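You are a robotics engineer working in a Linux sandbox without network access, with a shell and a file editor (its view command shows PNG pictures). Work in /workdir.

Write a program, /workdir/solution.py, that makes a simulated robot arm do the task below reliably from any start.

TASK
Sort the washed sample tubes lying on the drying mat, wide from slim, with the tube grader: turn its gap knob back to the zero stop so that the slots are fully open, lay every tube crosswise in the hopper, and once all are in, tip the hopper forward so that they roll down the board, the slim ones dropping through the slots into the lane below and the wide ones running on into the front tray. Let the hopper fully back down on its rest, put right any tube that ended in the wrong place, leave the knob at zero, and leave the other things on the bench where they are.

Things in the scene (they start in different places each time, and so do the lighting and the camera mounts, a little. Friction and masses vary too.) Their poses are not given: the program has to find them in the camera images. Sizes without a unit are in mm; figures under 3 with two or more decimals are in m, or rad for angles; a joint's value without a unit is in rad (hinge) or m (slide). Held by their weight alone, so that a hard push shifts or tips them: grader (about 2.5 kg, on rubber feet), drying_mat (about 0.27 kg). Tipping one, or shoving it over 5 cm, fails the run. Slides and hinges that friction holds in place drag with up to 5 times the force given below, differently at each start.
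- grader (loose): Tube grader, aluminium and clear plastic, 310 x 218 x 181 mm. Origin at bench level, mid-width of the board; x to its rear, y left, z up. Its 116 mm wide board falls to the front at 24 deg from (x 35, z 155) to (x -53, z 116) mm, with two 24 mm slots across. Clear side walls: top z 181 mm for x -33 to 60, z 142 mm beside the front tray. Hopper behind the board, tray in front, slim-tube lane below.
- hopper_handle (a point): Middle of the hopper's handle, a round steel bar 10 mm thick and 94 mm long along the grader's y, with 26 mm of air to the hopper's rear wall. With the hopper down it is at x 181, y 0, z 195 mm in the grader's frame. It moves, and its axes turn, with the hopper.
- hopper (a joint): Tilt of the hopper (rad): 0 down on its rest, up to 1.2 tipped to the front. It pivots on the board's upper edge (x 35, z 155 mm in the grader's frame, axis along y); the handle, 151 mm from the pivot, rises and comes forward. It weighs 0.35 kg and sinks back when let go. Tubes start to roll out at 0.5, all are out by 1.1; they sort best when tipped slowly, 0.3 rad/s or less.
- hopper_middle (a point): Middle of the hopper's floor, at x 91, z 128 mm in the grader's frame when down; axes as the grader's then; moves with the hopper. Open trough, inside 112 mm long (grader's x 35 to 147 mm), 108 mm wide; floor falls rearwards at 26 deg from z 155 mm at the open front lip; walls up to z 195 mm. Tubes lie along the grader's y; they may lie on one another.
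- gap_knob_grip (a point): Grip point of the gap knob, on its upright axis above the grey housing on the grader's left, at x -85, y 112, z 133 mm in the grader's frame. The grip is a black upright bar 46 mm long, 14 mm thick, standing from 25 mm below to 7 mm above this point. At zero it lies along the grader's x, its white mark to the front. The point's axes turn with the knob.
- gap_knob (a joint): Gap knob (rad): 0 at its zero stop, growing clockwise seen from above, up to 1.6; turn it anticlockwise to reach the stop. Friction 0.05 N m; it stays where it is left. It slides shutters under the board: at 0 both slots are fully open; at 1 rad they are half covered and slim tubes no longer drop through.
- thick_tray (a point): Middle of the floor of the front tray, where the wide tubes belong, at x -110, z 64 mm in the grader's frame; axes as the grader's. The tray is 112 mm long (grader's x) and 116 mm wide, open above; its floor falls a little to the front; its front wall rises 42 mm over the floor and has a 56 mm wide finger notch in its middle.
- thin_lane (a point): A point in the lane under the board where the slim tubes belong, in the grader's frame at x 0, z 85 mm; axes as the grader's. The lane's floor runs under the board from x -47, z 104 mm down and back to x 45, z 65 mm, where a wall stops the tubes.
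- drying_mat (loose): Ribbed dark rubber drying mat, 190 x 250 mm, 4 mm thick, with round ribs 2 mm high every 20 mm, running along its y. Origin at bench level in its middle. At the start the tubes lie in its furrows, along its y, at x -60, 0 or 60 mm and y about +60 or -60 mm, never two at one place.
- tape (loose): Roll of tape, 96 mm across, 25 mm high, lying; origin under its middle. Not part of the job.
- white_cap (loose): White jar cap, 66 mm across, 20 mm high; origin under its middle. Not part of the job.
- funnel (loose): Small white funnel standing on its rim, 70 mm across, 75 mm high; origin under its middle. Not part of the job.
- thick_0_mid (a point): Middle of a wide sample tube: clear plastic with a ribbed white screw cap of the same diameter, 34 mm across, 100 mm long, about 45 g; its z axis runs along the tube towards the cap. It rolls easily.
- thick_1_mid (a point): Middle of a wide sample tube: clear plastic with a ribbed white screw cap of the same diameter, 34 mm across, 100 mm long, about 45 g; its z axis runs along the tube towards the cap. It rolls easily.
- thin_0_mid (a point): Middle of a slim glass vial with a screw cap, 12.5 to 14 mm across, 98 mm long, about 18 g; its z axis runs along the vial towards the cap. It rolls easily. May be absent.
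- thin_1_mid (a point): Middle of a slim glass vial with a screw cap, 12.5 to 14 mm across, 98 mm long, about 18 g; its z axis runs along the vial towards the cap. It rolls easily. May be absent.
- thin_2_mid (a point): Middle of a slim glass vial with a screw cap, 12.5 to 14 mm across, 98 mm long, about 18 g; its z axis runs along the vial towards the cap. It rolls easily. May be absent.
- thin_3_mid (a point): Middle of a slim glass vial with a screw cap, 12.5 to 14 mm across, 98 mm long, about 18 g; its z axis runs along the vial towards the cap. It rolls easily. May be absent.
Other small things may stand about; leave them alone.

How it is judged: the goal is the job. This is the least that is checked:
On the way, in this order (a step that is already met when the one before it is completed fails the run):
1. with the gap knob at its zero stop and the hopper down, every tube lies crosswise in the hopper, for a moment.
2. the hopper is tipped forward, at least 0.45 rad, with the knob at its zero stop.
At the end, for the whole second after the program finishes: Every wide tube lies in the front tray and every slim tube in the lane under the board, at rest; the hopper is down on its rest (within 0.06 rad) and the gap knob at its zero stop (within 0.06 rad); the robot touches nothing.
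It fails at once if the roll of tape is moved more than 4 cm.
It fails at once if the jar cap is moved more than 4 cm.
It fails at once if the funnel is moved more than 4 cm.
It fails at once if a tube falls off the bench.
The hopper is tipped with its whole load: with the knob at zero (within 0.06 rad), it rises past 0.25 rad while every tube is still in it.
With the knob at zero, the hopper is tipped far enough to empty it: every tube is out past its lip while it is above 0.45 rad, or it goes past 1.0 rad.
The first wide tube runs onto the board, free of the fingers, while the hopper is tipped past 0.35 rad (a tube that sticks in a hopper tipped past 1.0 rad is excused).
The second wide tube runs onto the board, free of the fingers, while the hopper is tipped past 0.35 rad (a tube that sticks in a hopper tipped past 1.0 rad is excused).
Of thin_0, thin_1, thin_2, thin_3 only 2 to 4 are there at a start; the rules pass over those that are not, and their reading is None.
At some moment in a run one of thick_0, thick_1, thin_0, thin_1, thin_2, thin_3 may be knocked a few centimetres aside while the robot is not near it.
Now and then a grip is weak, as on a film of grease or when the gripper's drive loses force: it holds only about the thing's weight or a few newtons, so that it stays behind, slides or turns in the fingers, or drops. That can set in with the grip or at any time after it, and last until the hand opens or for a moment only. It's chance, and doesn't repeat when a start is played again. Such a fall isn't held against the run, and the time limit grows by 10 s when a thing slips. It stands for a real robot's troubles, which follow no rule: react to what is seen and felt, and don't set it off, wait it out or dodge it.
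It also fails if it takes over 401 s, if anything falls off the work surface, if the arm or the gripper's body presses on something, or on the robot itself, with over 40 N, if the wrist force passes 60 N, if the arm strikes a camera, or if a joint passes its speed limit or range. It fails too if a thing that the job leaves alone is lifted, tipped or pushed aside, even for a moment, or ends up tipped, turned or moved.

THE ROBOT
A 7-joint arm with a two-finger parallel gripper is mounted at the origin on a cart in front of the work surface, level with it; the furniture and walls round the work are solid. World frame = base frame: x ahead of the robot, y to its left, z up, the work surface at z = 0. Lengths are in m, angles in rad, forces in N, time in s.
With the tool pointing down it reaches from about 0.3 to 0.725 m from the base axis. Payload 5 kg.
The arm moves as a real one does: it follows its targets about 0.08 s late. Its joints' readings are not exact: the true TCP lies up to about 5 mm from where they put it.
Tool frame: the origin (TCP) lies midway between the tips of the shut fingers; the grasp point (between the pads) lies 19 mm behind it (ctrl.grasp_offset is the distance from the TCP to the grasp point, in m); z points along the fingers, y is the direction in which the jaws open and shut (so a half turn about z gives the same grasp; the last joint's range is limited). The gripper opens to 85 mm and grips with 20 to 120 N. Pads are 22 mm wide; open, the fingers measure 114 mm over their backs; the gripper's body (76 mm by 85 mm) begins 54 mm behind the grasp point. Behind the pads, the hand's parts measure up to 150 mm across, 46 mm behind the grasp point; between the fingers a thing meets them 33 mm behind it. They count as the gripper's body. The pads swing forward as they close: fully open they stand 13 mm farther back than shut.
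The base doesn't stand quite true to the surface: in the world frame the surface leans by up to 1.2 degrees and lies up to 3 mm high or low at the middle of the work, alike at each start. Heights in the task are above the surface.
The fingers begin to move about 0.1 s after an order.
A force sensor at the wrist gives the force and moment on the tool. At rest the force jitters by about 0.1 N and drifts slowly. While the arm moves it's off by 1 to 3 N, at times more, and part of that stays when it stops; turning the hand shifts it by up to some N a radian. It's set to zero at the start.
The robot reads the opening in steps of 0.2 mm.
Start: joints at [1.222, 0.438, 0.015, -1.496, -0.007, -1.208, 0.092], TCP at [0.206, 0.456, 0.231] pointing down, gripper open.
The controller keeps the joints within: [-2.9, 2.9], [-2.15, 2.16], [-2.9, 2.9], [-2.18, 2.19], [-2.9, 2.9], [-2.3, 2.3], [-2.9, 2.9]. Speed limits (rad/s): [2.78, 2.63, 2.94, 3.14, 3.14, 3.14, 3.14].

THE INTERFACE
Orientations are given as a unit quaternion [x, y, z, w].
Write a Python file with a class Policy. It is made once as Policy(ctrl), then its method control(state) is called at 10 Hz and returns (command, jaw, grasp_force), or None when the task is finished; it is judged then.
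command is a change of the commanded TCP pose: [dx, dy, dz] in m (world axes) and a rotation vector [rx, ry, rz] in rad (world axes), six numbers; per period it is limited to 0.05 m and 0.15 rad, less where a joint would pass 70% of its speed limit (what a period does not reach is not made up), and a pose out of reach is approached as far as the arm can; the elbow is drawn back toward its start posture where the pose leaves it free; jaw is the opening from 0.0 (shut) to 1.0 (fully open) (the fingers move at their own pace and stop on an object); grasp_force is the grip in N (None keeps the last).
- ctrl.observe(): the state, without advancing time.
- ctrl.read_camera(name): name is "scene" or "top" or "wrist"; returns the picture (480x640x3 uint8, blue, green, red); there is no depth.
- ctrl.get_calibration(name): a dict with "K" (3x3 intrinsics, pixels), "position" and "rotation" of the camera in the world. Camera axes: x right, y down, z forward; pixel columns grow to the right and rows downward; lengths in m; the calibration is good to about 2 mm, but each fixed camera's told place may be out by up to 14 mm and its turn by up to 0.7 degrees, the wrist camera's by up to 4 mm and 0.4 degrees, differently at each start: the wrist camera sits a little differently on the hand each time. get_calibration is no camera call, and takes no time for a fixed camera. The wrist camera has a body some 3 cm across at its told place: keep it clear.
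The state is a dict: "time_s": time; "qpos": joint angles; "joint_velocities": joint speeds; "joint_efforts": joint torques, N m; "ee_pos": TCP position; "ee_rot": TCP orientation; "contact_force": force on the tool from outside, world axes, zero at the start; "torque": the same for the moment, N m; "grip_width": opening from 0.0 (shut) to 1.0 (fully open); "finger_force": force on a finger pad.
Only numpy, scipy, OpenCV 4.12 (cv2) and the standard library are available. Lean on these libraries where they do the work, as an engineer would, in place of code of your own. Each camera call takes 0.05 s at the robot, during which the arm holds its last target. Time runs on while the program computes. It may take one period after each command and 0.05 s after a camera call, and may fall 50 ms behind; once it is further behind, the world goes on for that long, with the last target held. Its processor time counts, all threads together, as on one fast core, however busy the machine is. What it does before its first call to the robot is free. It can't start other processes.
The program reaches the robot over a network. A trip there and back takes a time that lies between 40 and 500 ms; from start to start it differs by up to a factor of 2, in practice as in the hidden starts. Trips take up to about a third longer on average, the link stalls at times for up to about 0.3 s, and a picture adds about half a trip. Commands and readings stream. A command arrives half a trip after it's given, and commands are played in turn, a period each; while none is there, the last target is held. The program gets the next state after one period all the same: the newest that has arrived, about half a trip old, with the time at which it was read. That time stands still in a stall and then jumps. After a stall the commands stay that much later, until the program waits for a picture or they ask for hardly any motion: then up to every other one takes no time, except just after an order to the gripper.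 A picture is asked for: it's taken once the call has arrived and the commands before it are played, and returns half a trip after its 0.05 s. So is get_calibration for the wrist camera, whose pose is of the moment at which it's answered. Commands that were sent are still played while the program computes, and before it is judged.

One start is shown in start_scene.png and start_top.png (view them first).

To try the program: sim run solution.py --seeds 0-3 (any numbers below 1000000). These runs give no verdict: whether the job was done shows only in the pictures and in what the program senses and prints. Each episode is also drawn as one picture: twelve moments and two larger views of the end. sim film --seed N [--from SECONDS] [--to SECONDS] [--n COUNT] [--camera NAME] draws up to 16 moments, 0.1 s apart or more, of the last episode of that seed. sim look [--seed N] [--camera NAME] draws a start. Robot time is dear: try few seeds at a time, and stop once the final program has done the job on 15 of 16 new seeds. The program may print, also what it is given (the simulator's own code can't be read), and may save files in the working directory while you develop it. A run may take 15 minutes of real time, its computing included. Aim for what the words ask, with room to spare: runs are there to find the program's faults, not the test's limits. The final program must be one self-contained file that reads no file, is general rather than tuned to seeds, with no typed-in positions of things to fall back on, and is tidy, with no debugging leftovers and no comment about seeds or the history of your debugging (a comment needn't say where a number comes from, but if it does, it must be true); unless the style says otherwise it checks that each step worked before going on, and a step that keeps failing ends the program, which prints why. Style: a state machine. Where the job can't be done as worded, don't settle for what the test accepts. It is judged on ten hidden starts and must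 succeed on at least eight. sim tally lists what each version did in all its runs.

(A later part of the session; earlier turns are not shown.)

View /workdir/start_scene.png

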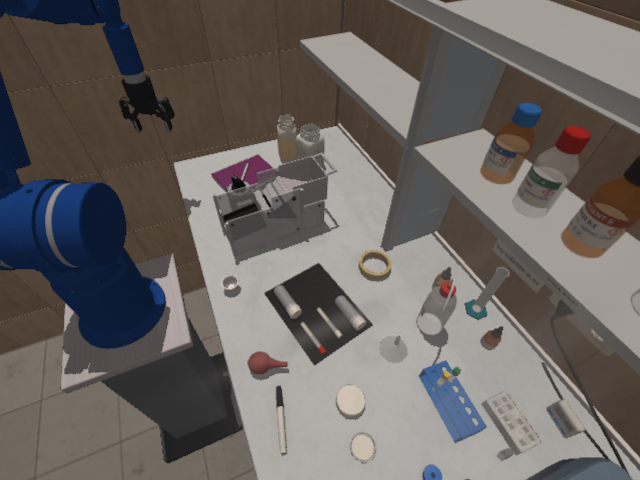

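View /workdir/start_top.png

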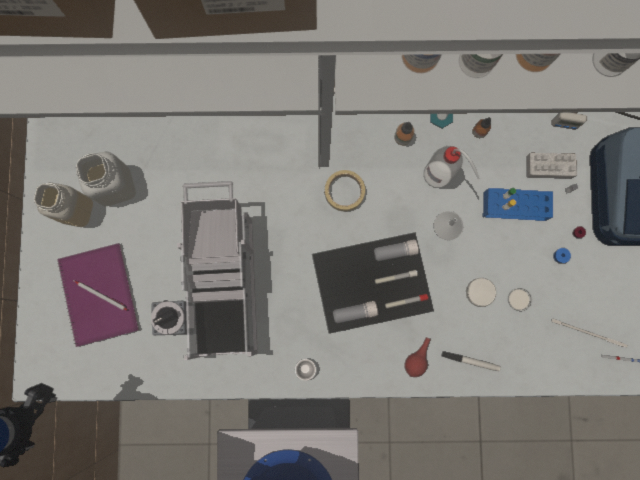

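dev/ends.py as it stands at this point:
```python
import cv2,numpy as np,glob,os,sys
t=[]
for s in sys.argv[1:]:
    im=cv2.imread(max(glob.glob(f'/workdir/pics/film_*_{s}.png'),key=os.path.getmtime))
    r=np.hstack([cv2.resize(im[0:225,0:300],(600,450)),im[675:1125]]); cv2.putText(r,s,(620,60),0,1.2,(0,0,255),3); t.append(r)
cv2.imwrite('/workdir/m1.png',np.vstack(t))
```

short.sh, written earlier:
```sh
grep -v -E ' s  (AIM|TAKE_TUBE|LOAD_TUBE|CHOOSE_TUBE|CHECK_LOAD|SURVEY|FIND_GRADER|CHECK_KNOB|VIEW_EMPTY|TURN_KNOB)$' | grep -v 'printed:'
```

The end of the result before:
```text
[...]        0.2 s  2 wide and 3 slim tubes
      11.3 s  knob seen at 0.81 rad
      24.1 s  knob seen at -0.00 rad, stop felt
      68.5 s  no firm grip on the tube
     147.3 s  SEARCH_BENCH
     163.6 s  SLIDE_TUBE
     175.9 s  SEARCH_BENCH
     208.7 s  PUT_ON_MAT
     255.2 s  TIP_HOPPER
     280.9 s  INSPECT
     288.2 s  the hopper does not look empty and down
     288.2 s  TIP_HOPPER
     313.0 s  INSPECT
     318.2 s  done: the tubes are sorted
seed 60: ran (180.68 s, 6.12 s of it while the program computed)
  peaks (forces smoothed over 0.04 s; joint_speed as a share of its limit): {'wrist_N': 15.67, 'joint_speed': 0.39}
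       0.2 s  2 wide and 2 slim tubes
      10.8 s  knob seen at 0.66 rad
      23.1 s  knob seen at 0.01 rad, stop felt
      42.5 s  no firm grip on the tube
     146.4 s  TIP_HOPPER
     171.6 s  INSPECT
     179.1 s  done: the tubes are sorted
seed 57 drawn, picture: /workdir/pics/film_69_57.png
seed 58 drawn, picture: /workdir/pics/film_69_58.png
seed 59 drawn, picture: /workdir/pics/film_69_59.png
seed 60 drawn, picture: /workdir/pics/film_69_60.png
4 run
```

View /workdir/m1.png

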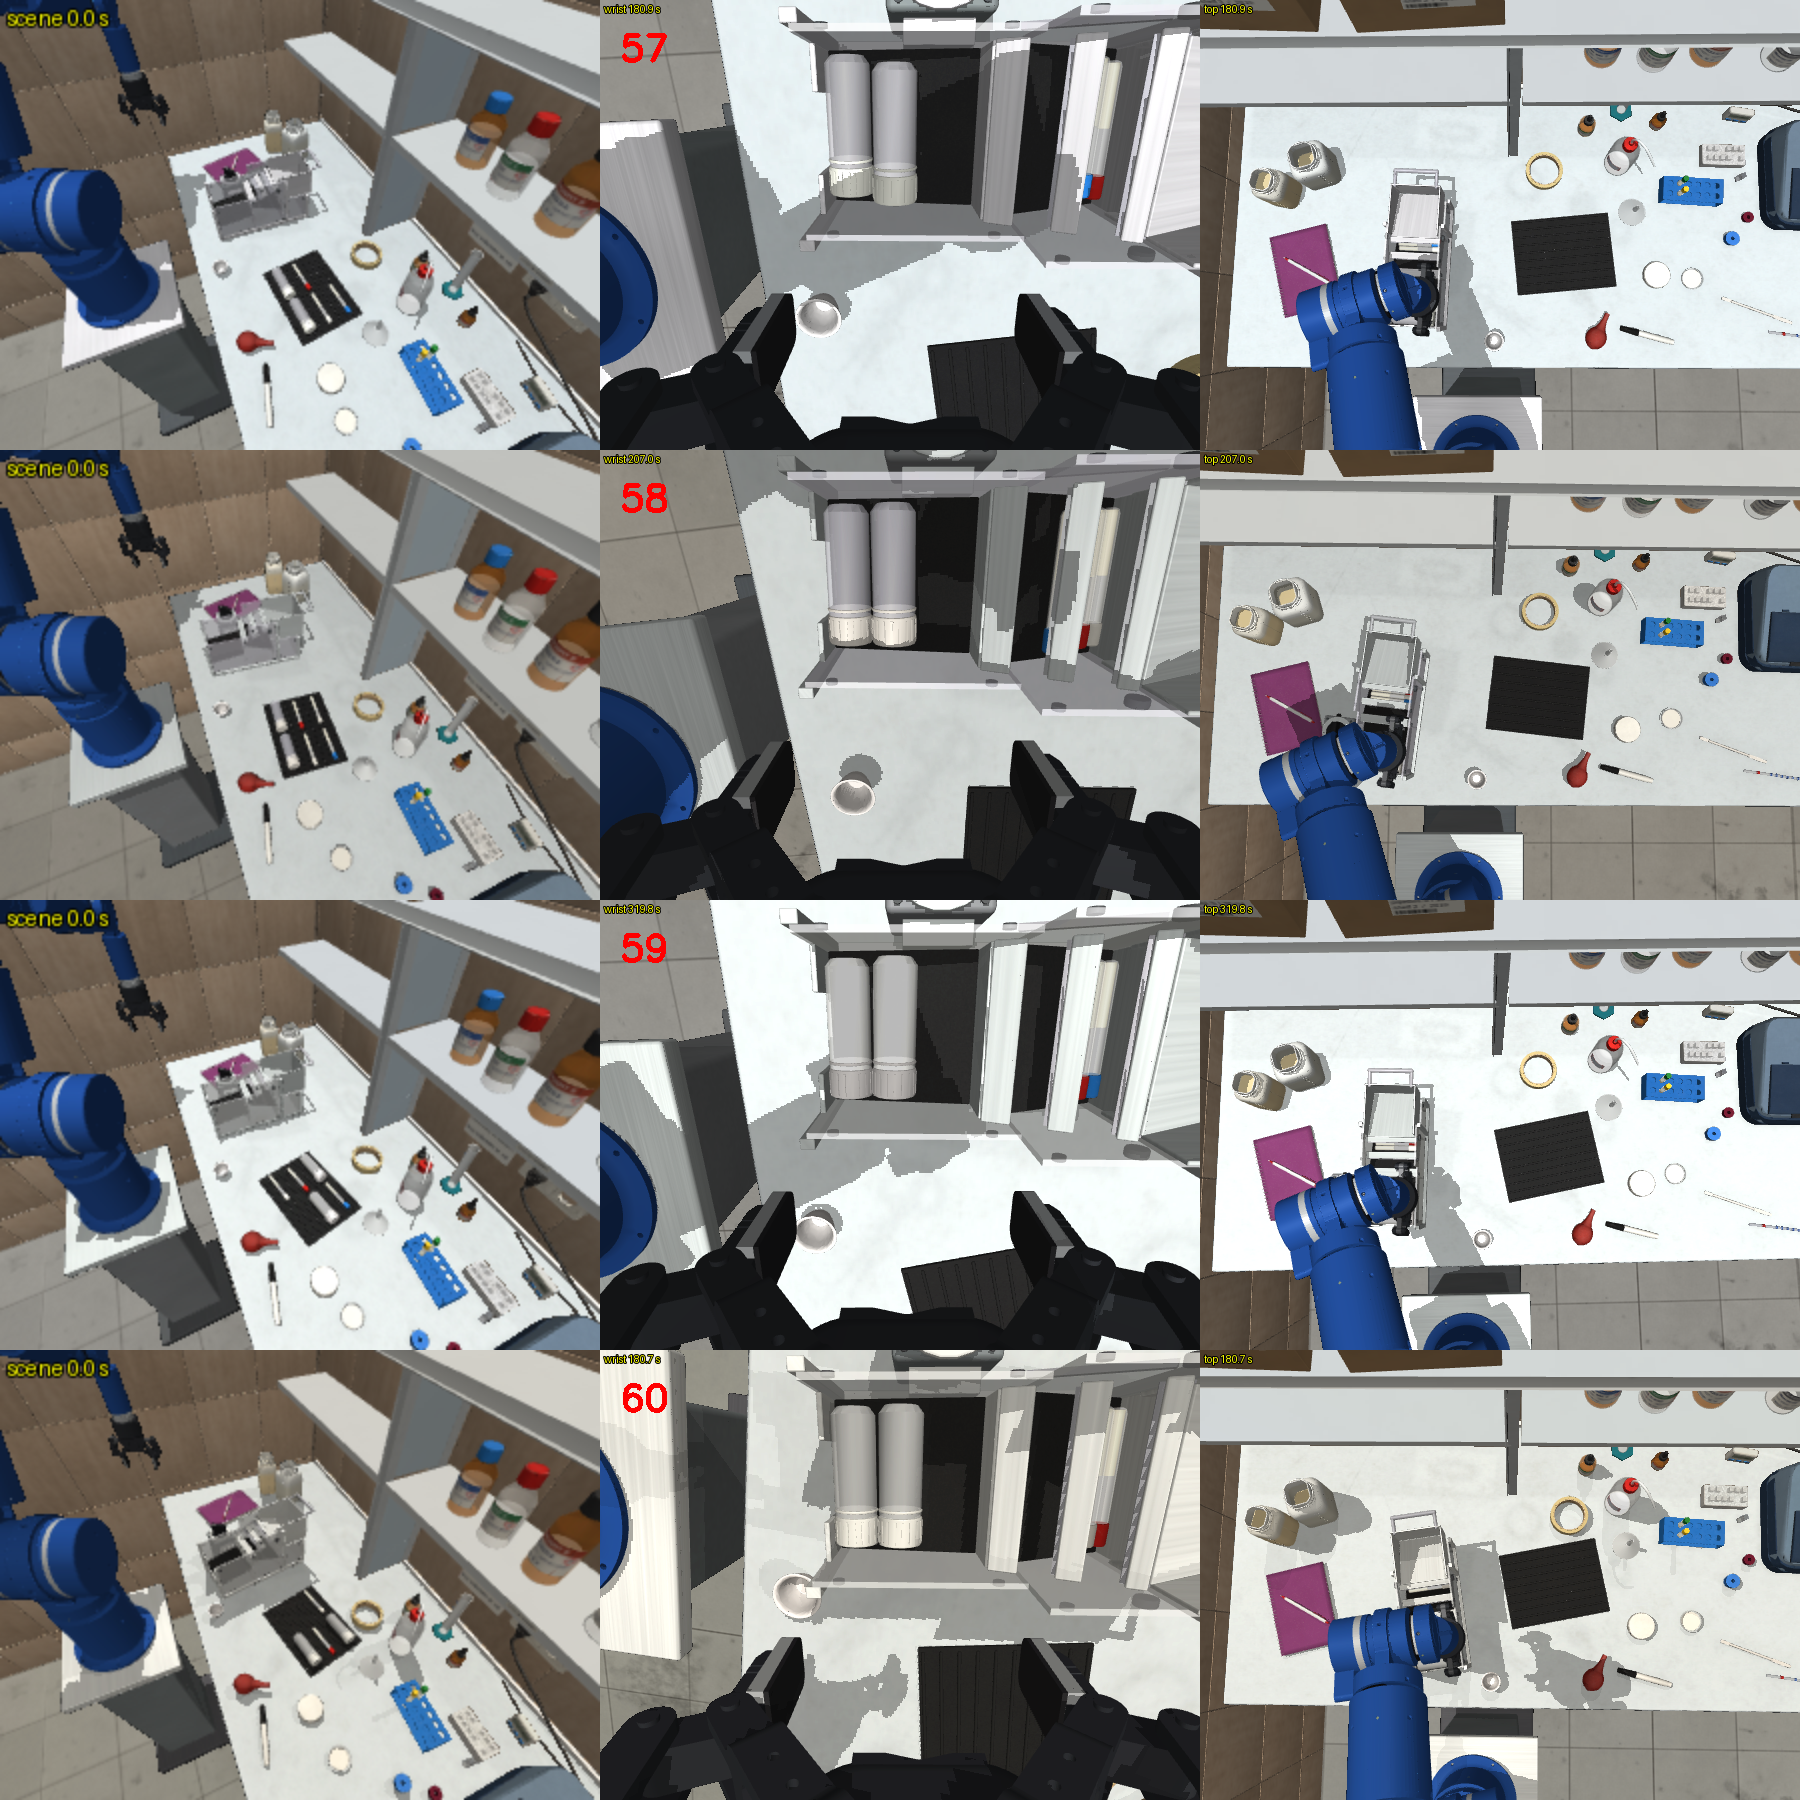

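```bash
cd /workdir; sim film --seed 59 --from 255 --to 290 --n 12 --camera wrist; sim film --seed 59 --from 0 --to 319 --n 12 --camera top
```

```bash
cd /workdir; sim run solution.py --seeds 61-64 | tee dev/o_61.txt | sh dev/short.sh; python3 dev/ends.py 61 62 63 64
```

View /workdir/m1.png

```text
picture: /workdir/pics/part_38_59.png
picture: /workdir/pics/part_39_59.png
```

```text
seed 61: ran (160.96 s, 6.24 s of it while the program computed)
  peaks (forces smoothed over 0.04 s; joint_speed as a share of its limit): {'wrist_N': 17.15, 'joint_speed': 0.38}
       0.2 s  2 wide and 2 slim tubes
      10.4 s  knob seen at 1.05 rad
      24.1 s  knob seen at 0.02 rad, stop felt
      42.7 s  no firm grip on the tube
     119.2 s  SEARCH_BENCH
     127.7 s  not found within reach on the bench: {'slim': 1}
     127.7 s  TIP_HOPPER
     152.4 s  INSPECT
     159.4 s  giving up in INSPECT: the rest are sorted, but these tubes were never found: {'slim': 1}
seed 62: ran (254.33 s, 7.25 s of it while the program computed)
  peaks (forces smoothed over 0.04 s; joint_speed as a share of its limit): {'wrist_N': 19.43, 'joint_speed': 0.38}
       0.2 s  2 wide and 4 slim tubes
      10.5 s  knob seen at 0.86 rad
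      22.8 s  knob seen at -0.02 rad, stop felt
     144.1 s  SEARCH_BENCH
     159.1 s  SLIDE_TUBE
     170.5 s  SEARCH_BENCH
     204.0 s  CHECK_GRIP
     220.3 s  TIP_HOPPER
     245.5 s  INSPECT
     252.9 s  done: the tubes are sorted
seed 63: ran (175.52 s, 4.79 s of it while the program computed)
  peaks (forces smoothed over 0.04 s; joint_speed as a share of its limit): {'wrist_N': 19.3, 'joint_speed': 0.38}
       0.2 s  2 wide and 3 slim tubes
      11.3 s  knob seen at 1.06 rad
      24.7 s  knob seen at 0.02 rad, stop felt
     133.9 s  SEARCH_BENCH
     142.7 s  not found within reach on the bench: {'slim': 1}
     142.7 s  TIP_HOPPER
     166.6 s  INSPECT
     174.0 s  giving up in INSPECT: the rest are sorted, but these tubes were never found: {'slim': 1}
seed 64: ran (223.91 s, 7.89 s of it while the program computed)
  peaks (forces smoothed over 0.04 s; joint_speed as a share of its limit): {'wrist_N': 21.22, 'joint_speed': 0.38}
       0.1 s  2 wide and 3 slim tubes
      10.1 s  knob seen at 0.99 rad
      23.1 s  knob seen at 0.01 rad, stop felt
      55.8 s  SLIDE_TUBE
      96.7 s  CHECK_GRIP
     142.7 s  no firm grip on the tube
     176.5 s  CHECK_GRIP
     191.7 s  TIP_HOPPER
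     216.6 s  INSPECT
     222.5 s  done: the tubes are sorted
seed 61 drawn, picture: /workdir/pics/film_73_61.png
seed 62 drawn, picture: /workdir/pics/film_73_62.png
seed 63 drawn, picture: /workdir/pics/film_73_63.png
seed 64 drawn, picture: /workdir/pics/film_73_64.png
4 run
```

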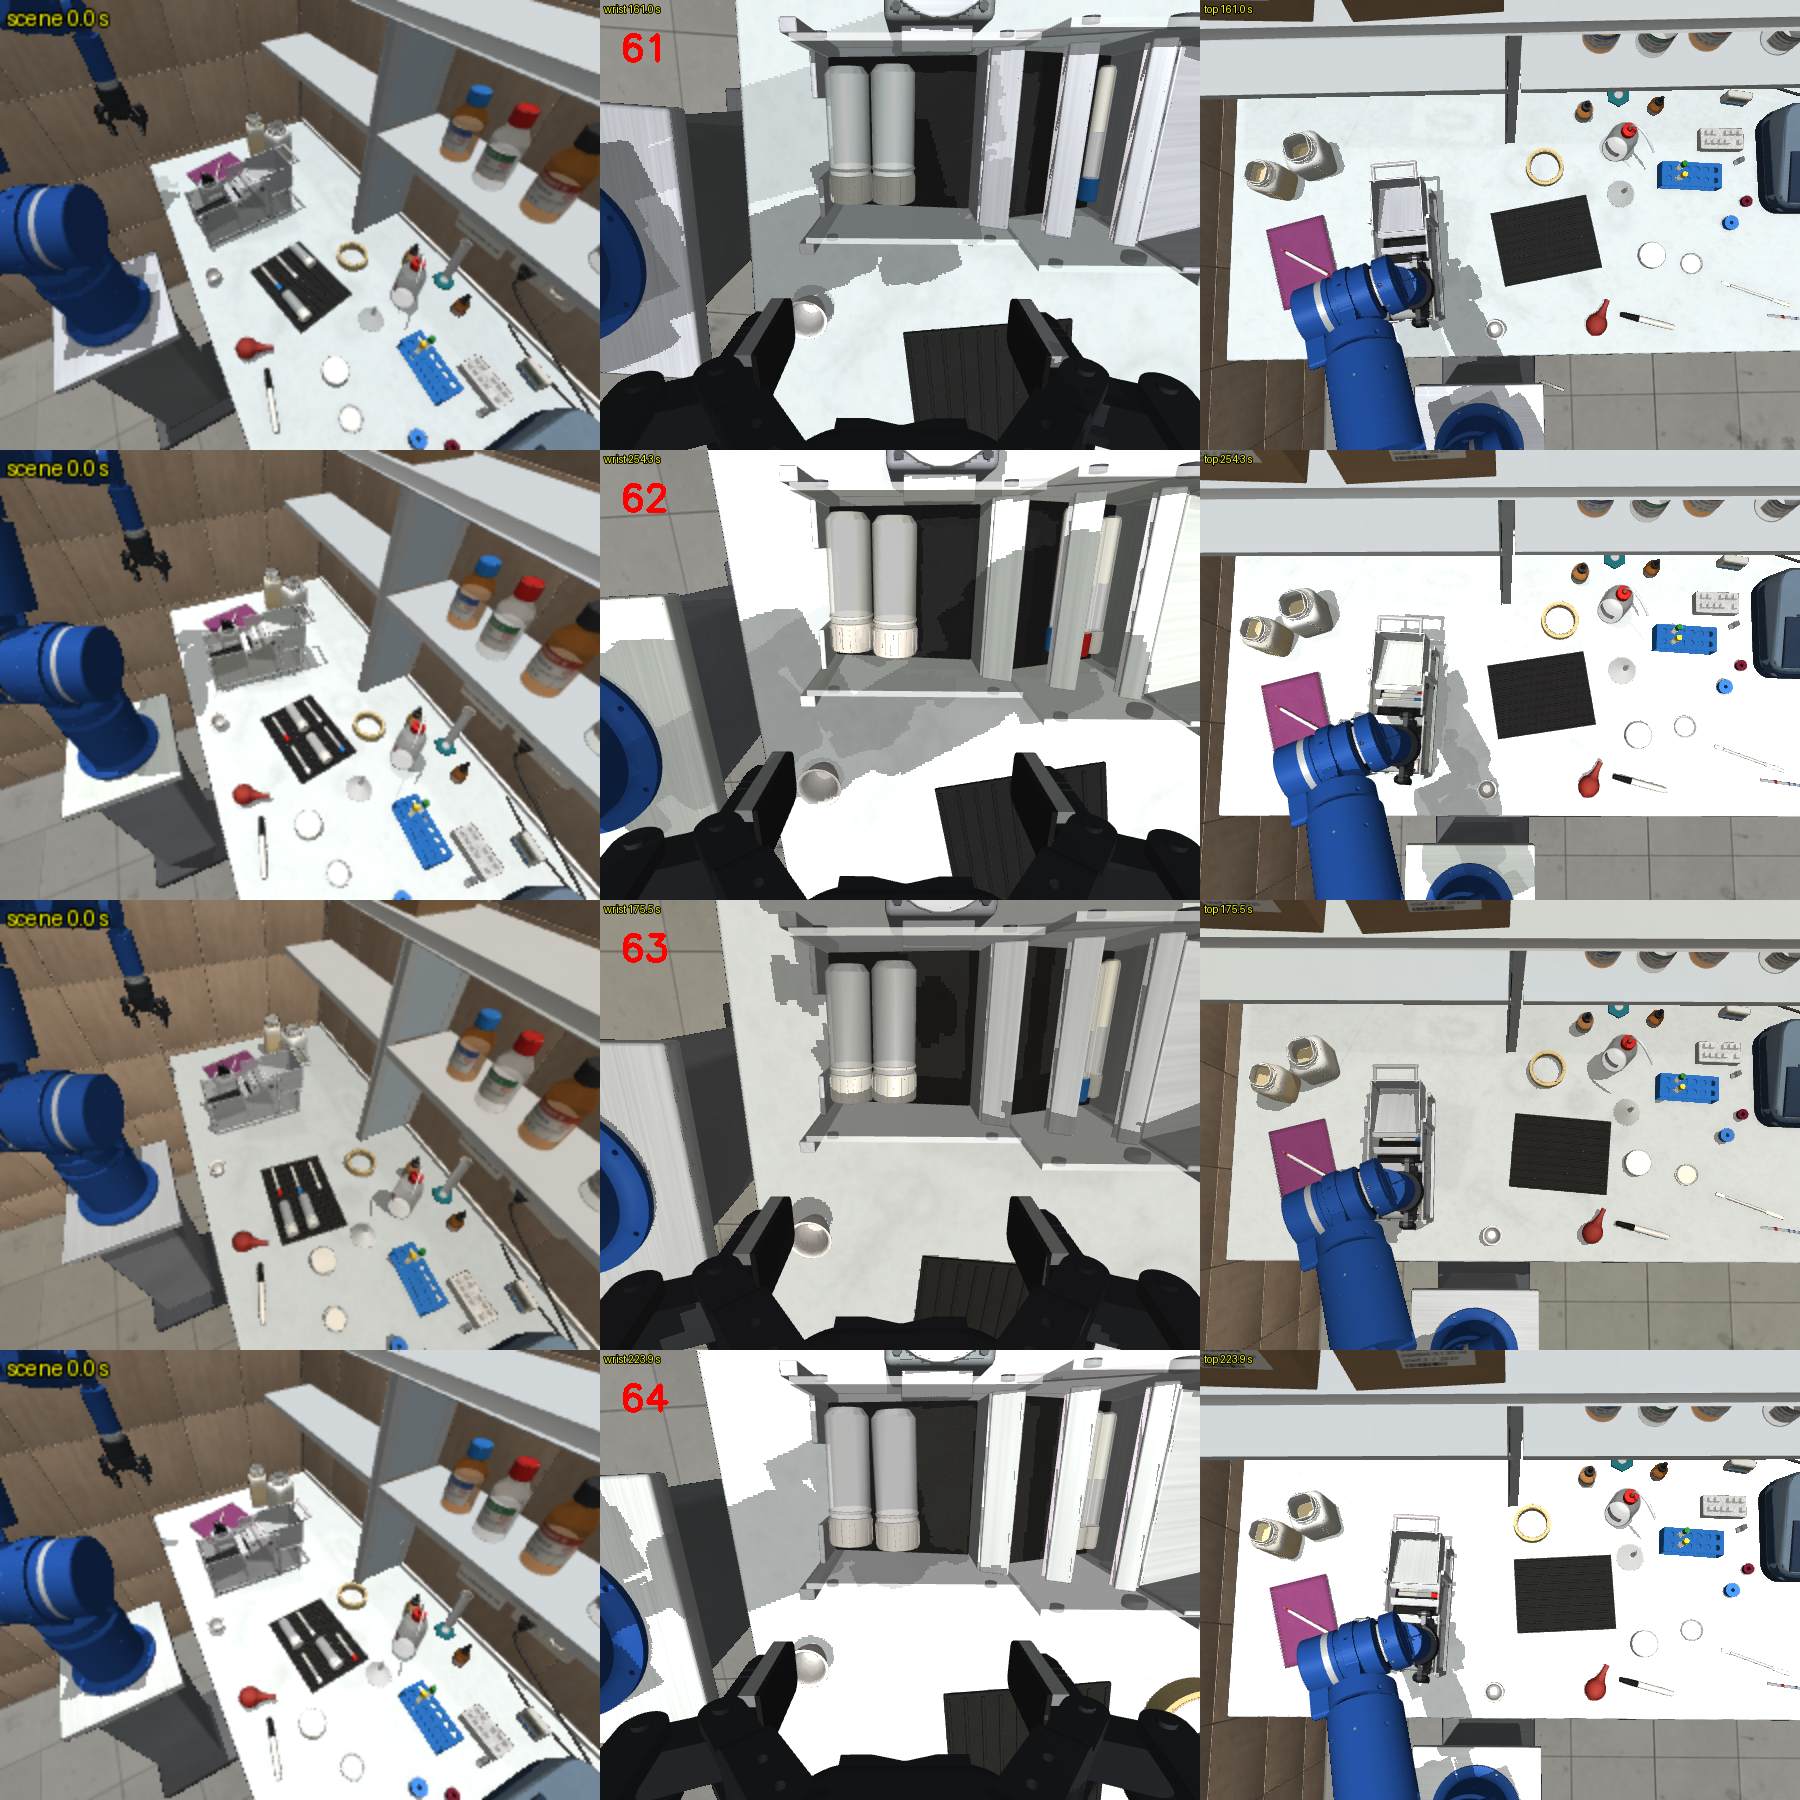

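```bash
cd /workdir; awk '/^seed 61: ran/,/^seed 62: ran/' dev/o_61.txt | tr -s ' ' | tr '\n' ';'; echo; awk '/^seed 63: ran/,/^seed 64: ran/' dev/o_61.txt | tr -s ' ' | tr '\n' ';'; echo; cat dev/crop.py; sim film --seed 61 --from 0 --to 120 --n 16 --camera scene; python3 dev/crop.py; cp m1.png m2.png; sim film --seed 63 --from 0 --to 135 --n 16 --camera scene; python3 dev/crop.py
```

View /workdir/m2.png

View /workdir/m1.png

View /workdir/pics/part_38_59.png

```text
seed 61: ran (160.96 s, 6.24 s of it while the program computed); peaks (forces smoothed over 0.04 s; joint_speed as a share of its limit): {'wrist_N': 17.15, 'joint_speed': 0.38}; printed:; 0.2 s SURVEY; 0.2 s 2 wide and 2 slim tubes; 0.2 s FIND_GRADER; 6.0 s CHECK_KNOB; 10.4 s knob seen at 1.05 rad; 10.4 s TURN_KNOB; 21.2 s CHECK_KNOB; 24.1 s knob seen at 0.02 rad, stop felt; 24.1 s VIEW_EMPTY; 29.0 s CHOOSE_TUBE; 32.1 s AIM; 35.2 s TAKE_TUBE; 42.7 s no firm grip on the tube; 42.7 s CHOOSE_TUBE; 46.2 s AIM; 49.5 s TAKE_TUBE; 56.3 s LOAD_TUBE; 65.1 s CHECK_LOAD; 67.4 s CHOOSE_TUBE; 70.6 s AIM; 73.6 s TAKE_TUBE; 80.4 s LOAD_TUBE; 90.0 s CHECK_LOAD; 92.4 s CHOOSE_TUBE; 95.6 s AIM; 98.9 s TAKE_TUBE; 105.1 s LOAD_TUBE; 113.8 s CHECK_LOAD; 116.0 s CHOOSE_TUBE; 119.2 s SEARCH_BENCH; 127.7 s not found within reach on the bench: {'slim': 1}; 127.7 s TIP_HOPPER; 152.4 s INSPECT; 159.4 s giving up in INSPECT: the rest are sorted, but these tubes were never found: {'slim': 1};seed 62: ran (254.33 s, 7.25 s of it while the program computed);
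seed 63: ran (175.52 s, 4.79 s of it while the program computed); peaks (forces smoothed over 0.04 s; joint_speed as a share of its limit): {'wrist_N': 19.3, 'joint_speed': 0.38}; printed:; 0.2 s SURVEY; 0.2 s 2 wide and 3 slim tubes; 0.2 s FIND_GRADER; 6.8 s CHECK_KNOB; 11.3 s knob seen at 1.06 rad; 11.3 s TURN_KNOB; 21.8 s CHECK_KNOB; 24.7 s knob seen at 0.02 rad, stop felt; 24.7 s VIEW_EMPTY; 29.7 s CHOOSE_TUBE; 33.2 s AIM; 36.2 s TAKE_TUBE; 43.2 s LOAD_TUBE; 53.0 s CHECK_LOAD; 55.4 s CHOOSE_TUBE; 59.1 s AIM; 62.5 s TAKE_TUBE; 69.5 s LOAD_TUBE; 79.2 s CHECK_LOAD; 81.4 s CHOOSE_TUBE; 84.9 s AIM; 88.2 s TAKE_TUBE; 94.6 s LOAD_TUBE; 103.8 s CHECK_LOAD; 106.1 s CHOOSE_TUBE; 109.6 s AIM; 112.6 s TAKE_TUBE; 118.8 s LOAD_TUBE; 128.1 s CHECK_LOAD; 130.5 s CHOOSE_TUBE; 133.9 s SEARCH_BENCH; 142.7 s not found within reach on the bench: {'slim': 1}; 142.7 s TIP_HOPPER; 166.6 s INSPECT; 174.0 s giving up in INSPECT: the rest are sorted, but these tubes were never found: {'slim': 1};seed 64: ran (223.91 s, 7.89 s of it while the program computed);
import cv2,numpy as np,glob,os
im=cv2.imread(max(glob.glob('/workdir/pics/part_*'),key=os.path.getmtime))
t=[cv2.resize(im[r*225+60:r*225+225,c*300+60:c*300+210],None,fx=2,fy=2,interpolation=cv2.INTER_CUBIC) for r in range(4) for c in range(4)]
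cv2.imwrite('/workdir/m1.png',np.vstack([np.hstack(t[i:i+4]) for i in range(0,16,4)]))
picture: /workdir/pics/part_40_61.png
picture: /workdir/pics/part_41_63.png
```

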